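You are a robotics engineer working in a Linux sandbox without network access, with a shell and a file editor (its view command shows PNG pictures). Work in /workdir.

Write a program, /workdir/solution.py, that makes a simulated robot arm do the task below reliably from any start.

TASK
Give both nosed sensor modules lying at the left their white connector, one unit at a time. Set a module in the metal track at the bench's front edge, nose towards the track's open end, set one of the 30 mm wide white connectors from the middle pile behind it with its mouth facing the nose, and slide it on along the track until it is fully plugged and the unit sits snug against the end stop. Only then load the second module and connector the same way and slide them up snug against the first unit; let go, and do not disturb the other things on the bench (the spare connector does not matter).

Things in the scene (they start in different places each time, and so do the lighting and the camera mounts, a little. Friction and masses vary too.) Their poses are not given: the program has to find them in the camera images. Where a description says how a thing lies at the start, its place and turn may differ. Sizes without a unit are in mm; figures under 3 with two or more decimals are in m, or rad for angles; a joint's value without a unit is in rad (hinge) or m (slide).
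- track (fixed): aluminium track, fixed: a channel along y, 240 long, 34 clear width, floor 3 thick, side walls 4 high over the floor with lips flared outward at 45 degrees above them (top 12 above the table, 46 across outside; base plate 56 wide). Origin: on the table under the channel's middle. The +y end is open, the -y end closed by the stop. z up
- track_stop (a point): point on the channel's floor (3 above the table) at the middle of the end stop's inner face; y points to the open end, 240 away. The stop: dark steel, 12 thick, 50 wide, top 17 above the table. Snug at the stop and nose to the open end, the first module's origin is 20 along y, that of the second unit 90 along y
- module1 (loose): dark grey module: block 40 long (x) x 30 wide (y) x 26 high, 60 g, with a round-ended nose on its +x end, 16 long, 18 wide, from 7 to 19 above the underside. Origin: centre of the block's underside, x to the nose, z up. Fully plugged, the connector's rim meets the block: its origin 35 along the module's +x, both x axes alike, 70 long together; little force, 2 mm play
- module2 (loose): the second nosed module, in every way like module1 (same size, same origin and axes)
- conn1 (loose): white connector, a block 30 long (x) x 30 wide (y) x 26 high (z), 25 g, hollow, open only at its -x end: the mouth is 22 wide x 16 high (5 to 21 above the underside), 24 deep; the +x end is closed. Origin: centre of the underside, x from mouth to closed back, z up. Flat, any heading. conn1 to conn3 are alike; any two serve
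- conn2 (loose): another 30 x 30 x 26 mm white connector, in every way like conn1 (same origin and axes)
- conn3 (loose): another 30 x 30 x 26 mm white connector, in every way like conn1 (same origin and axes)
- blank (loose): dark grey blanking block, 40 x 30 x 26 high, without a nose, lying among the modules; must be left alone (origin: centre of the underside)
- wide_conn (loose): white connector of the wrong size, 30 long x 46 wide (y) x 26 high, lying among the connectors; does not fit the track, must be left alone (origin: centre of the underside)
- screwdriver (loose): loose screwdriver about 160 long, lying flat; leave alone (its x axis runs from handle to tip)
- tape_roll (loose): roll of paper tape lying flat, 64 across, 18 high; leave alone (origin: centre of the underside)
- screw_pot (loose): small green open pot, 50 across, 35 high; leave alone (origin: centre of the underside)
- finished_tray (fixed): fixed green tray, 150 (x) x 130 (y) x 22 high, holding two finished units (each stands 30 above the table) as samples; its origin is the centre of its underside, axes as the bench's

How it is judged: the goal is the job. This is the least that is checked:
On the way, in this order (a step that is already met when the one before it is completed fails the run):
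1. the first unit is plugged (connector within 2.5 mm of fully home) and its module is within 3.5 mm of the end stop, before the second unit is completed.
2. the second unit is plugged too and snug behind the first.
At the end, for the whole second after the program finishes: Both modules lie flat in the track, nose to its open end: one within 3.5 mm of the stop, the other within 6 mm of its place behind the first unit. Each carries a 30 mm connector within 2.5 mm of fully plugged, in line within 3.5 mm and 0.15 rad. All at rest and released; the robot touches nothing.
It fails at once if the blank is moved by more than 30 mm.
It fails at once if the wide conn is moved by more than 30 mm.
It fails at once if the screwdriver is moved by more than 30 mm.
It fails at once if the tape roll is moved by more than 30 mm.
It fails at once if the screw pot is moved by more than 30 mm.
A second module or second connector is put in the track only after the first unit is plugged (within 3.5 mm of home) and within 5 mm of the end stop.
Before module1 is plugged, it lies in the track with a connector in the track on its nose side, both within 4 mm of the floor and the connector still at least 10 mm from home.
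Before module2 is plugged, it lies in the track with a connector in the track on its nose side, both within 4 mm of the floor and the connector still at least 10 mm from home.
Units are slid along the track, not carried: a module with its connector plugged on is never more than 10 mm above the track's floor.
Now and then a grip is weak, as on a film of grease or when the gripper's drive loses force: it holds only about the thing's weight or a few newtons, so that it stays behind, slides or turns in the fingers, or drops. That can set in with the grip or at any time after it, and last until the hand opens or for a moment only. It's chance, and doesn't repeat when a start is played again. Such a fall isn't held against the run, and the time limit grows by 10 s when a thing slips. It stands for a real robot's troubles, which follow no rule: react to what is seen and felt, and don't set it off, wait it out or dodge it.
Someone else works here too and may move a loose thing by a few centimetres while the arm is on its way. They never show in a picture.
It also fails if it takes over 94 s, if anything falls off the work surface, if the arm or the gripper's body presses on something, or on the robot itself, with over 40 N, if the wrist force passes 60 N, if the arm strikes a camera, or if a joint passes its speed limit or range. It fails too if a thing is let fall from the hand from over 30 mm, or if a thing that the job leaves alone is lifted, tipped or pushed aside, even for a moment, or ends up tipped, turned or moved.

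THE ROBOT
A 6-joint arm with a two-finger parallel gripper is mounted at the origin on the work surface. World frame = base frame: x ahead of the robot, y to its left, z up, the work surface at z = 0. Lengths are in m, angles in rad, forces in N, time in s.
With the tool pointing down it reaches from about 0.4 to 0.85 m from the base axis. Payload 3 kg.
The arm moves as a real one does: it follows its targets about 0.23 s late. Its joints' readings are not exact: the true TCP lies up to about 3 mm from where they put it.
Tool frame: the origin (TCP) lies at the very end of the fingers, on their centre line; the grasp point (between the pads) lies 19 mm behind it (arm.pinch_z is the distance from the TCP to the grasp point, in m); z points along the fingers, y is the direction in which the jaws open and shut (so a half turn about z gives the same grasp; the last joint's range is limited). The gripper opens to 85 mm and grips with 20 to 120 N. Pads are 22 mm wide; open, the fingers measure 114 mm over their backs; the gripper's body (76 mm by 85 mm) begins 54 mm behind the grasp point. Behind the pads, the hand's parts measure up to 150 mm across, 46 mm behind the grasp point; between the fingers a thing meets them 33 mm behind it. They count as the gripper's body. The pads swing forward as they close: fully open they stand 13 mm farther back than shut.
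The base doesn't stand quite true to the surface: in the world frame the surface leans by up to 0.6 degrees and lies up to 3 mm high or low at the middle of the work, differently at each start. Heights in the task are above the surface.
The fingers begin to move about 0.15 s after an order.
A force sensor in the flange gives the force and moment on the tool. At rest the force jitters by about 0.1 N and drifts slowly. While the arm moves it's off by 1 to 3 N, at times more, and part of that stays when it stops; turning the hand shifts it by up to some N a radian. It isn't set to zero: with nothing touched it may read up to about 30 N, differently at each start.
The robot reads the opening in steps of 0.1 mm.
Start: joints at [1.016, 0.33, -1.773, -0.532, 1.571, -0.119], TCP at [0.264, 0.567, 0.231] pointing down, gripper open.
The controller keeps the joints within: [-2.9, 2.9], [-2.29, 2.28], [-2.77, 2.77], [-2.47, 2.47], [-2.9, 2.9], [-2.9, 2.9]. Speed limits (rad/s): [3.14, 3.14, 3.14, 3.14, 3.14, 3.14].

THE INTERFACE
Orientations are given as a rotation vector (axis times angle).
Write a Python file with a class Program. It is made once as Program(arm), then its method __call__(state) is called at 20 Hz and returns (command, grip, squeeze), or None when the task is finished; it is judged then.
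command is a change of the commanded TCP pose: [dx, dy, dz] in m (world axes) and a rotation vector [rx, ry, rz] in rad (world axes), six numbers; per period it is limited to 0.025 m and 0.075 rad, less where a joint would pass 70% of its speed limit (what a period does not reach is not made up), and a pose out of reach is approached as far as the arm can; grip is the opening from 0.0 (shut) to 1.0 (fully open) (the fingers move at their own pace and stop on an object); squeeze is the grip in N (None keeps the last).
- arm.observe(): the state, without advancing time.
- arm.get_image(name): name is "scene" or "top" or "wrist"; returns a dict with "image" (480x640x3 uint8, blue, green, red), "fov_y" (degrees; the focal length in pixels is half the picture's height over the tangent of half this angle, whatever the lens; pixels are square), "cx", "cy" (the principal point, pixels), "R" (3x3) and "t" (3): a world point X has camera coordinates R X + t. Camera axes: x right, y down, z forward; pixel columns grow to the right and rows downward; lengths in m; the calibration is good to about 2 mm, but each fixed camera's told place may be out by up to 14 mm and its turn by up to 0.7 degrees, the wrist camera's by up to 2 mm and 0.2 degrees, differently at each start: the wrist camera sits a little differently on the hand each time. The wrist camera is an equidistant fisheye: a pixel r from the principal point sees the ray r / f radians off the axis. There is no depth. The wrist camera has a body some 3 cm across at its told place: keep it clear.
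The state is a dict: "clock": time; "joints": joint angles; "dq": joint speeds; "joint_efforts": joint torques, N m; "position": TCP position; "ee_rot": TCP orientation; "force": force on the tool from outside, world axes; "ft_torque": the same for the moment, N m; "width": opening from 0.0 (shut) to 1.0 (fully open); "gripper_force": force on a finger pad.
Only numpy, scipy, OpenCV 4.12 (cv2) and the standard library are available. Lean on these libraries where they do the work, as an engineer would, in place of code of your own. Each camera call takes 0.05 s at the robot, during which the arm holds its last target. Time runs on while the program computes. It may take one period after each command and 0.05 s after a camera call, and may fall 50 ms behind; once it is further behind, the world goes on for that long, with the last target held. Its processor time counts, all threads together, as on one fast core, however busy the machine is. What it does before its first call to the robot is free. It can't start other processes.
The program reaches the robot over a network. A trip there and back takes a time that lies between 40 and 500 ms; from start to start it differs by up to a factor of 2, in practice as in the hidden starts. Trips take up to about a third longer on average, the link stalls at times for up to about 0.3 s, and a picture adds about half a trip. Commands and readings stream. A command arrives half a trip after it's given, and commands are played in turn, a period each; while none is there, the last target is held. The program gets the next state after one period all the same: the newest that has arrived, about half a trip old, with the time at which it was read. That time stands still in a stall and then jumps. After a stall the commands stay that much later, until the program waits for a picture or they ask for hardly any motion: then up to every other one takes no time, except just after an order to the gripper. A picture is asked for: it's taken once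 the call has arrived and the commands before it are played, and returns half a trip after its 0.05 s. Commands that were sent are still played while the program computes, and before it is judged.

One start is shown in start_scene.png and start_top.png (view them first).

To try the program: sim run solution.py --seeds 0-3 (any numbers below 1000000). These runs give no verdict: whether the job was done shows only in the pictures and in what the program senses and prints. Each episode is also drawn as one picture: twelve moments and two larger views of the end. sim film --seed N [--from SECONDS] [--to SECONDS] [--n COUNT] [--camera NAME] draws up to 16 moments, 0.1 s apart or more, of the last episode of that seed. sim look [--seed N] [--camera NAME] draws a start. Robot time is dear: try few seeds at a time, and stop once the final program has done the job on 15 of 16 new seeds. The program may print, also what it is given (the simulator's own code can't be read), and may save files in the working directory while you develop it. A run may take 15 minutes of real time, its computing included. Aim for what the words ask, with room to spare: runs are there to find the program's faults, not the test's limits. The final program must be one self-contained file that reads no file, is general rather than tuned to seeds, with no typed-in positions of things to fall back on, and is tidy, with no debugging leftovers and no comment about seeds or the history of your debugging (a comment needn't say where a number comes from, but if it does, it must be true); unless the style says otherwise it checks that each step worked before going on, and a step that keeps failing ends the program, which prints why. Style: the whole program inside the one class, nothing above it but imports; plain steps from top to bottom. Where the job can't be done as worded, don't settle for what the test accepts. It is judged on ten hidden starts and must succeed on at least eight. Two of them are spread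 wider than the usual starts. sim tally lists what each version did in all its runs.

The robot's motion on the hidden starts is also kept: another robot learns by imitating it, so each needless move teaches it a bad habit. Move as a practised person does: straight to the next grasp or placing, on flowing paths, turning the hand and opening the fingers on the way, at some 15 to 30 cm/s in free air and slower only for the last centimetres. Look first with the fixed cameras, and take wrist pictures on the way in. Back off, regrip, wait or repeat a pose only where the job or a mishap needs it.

View /workdir/start_scene.png

View /workdir/start_top.png

```bash
cd /workdir; ls -la; sim --help; sim run --help; sim look --help; sim film --help; nproc; python3 -V
```

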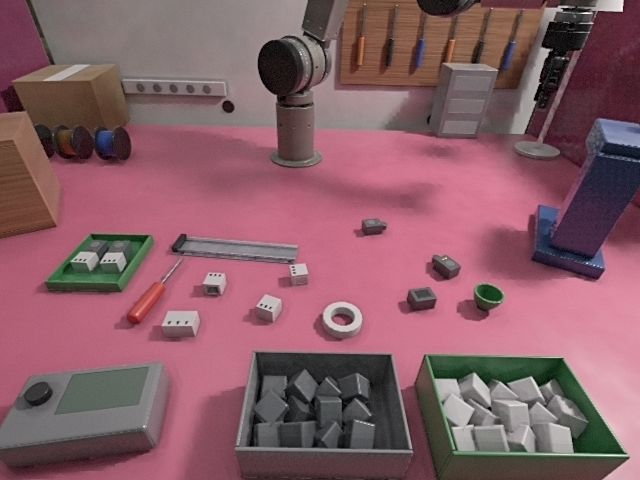

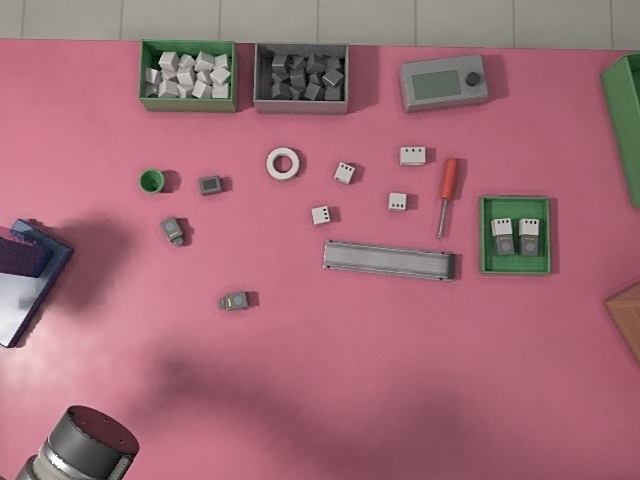

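```text
total 820
drwxr-xr-x  3 agent agent   4096 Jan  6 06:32 .
drwxr-xr-x 23 root  root    4096 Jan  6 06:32 ..
drwxr-xr-x  2 agent agent   4096 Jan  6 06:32 pics
-rw-r--r--  1 agent agent 436725 Jan  1  1970 start_scene.png
-rw-r--r--  1 agent agent 385112 Jan  1  1970 start_top.png
usage: sim [-h] {run,look,film,tally} ...

positional arguments:
  {run,look,film,tally}

options:
  -h, --help            show this help message and exit
usage: sim run [-h] [--seeds SEEDS] [--film] program

positional arguments:
  program

options:
  -h, --help     show this help message and exit
  --seeds SEEDS
  --film
usage: sim look [-h] [--seed SEED] [--camera CAMERA]

options:
  -h, --help       show this help message and exit
  --seed SEED
  --camera CAMERA
usage: sim film [-h] [--seed SEED] [--from START] [--to STOP] [--n N]
                [--camera CAMERA]

options:
  -h, --help       show this help message and exit
  --seed SEED
  --from START
  --to STOP
  --n N
  --camera CAMERA
4
Python 3.13.15
```

```bash
cd /workdir; for s in 1 2 3; do sim look --seed $s; done; sim look --seed 1 --camera wrist; ls -la pics; sim tally; python3 -c "import cv2,scipy,numpy;print(cv2.__version__,scipy.__version__,numpy.__version__)"; pip list 2>/dev/null
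```

```text
picture: /workdir/pics/look_1.png
picture: /workdir/pics/look_2.png
picture: /workdir/pics/look_3.png
picture: /workdir/pics/look_4.png
total 1644
drwxr-xr-x 2 agent agent   4096 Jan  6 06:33 .
drwxr-xr-x 3 agent agent   4096 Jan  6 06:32 ..
-rw-r--r-- 1 agent agent 421115 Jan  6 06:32 look_1.png
-rw-r--r-- 1 agent agent 429568 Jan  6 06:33 look_2.png
-rw-r--r-- 1 agent agent 429832 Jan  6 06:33 look_3.png
-rw-r--r-- 1 agent agent 390474 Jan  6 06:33 look_4.png
no runs yet
4.12.0 1.16.1 2.3.5
```

View /workdir/pics/look_1.png

View /workdir/pics/look_2.png

View /workdir/pics/look_4.png

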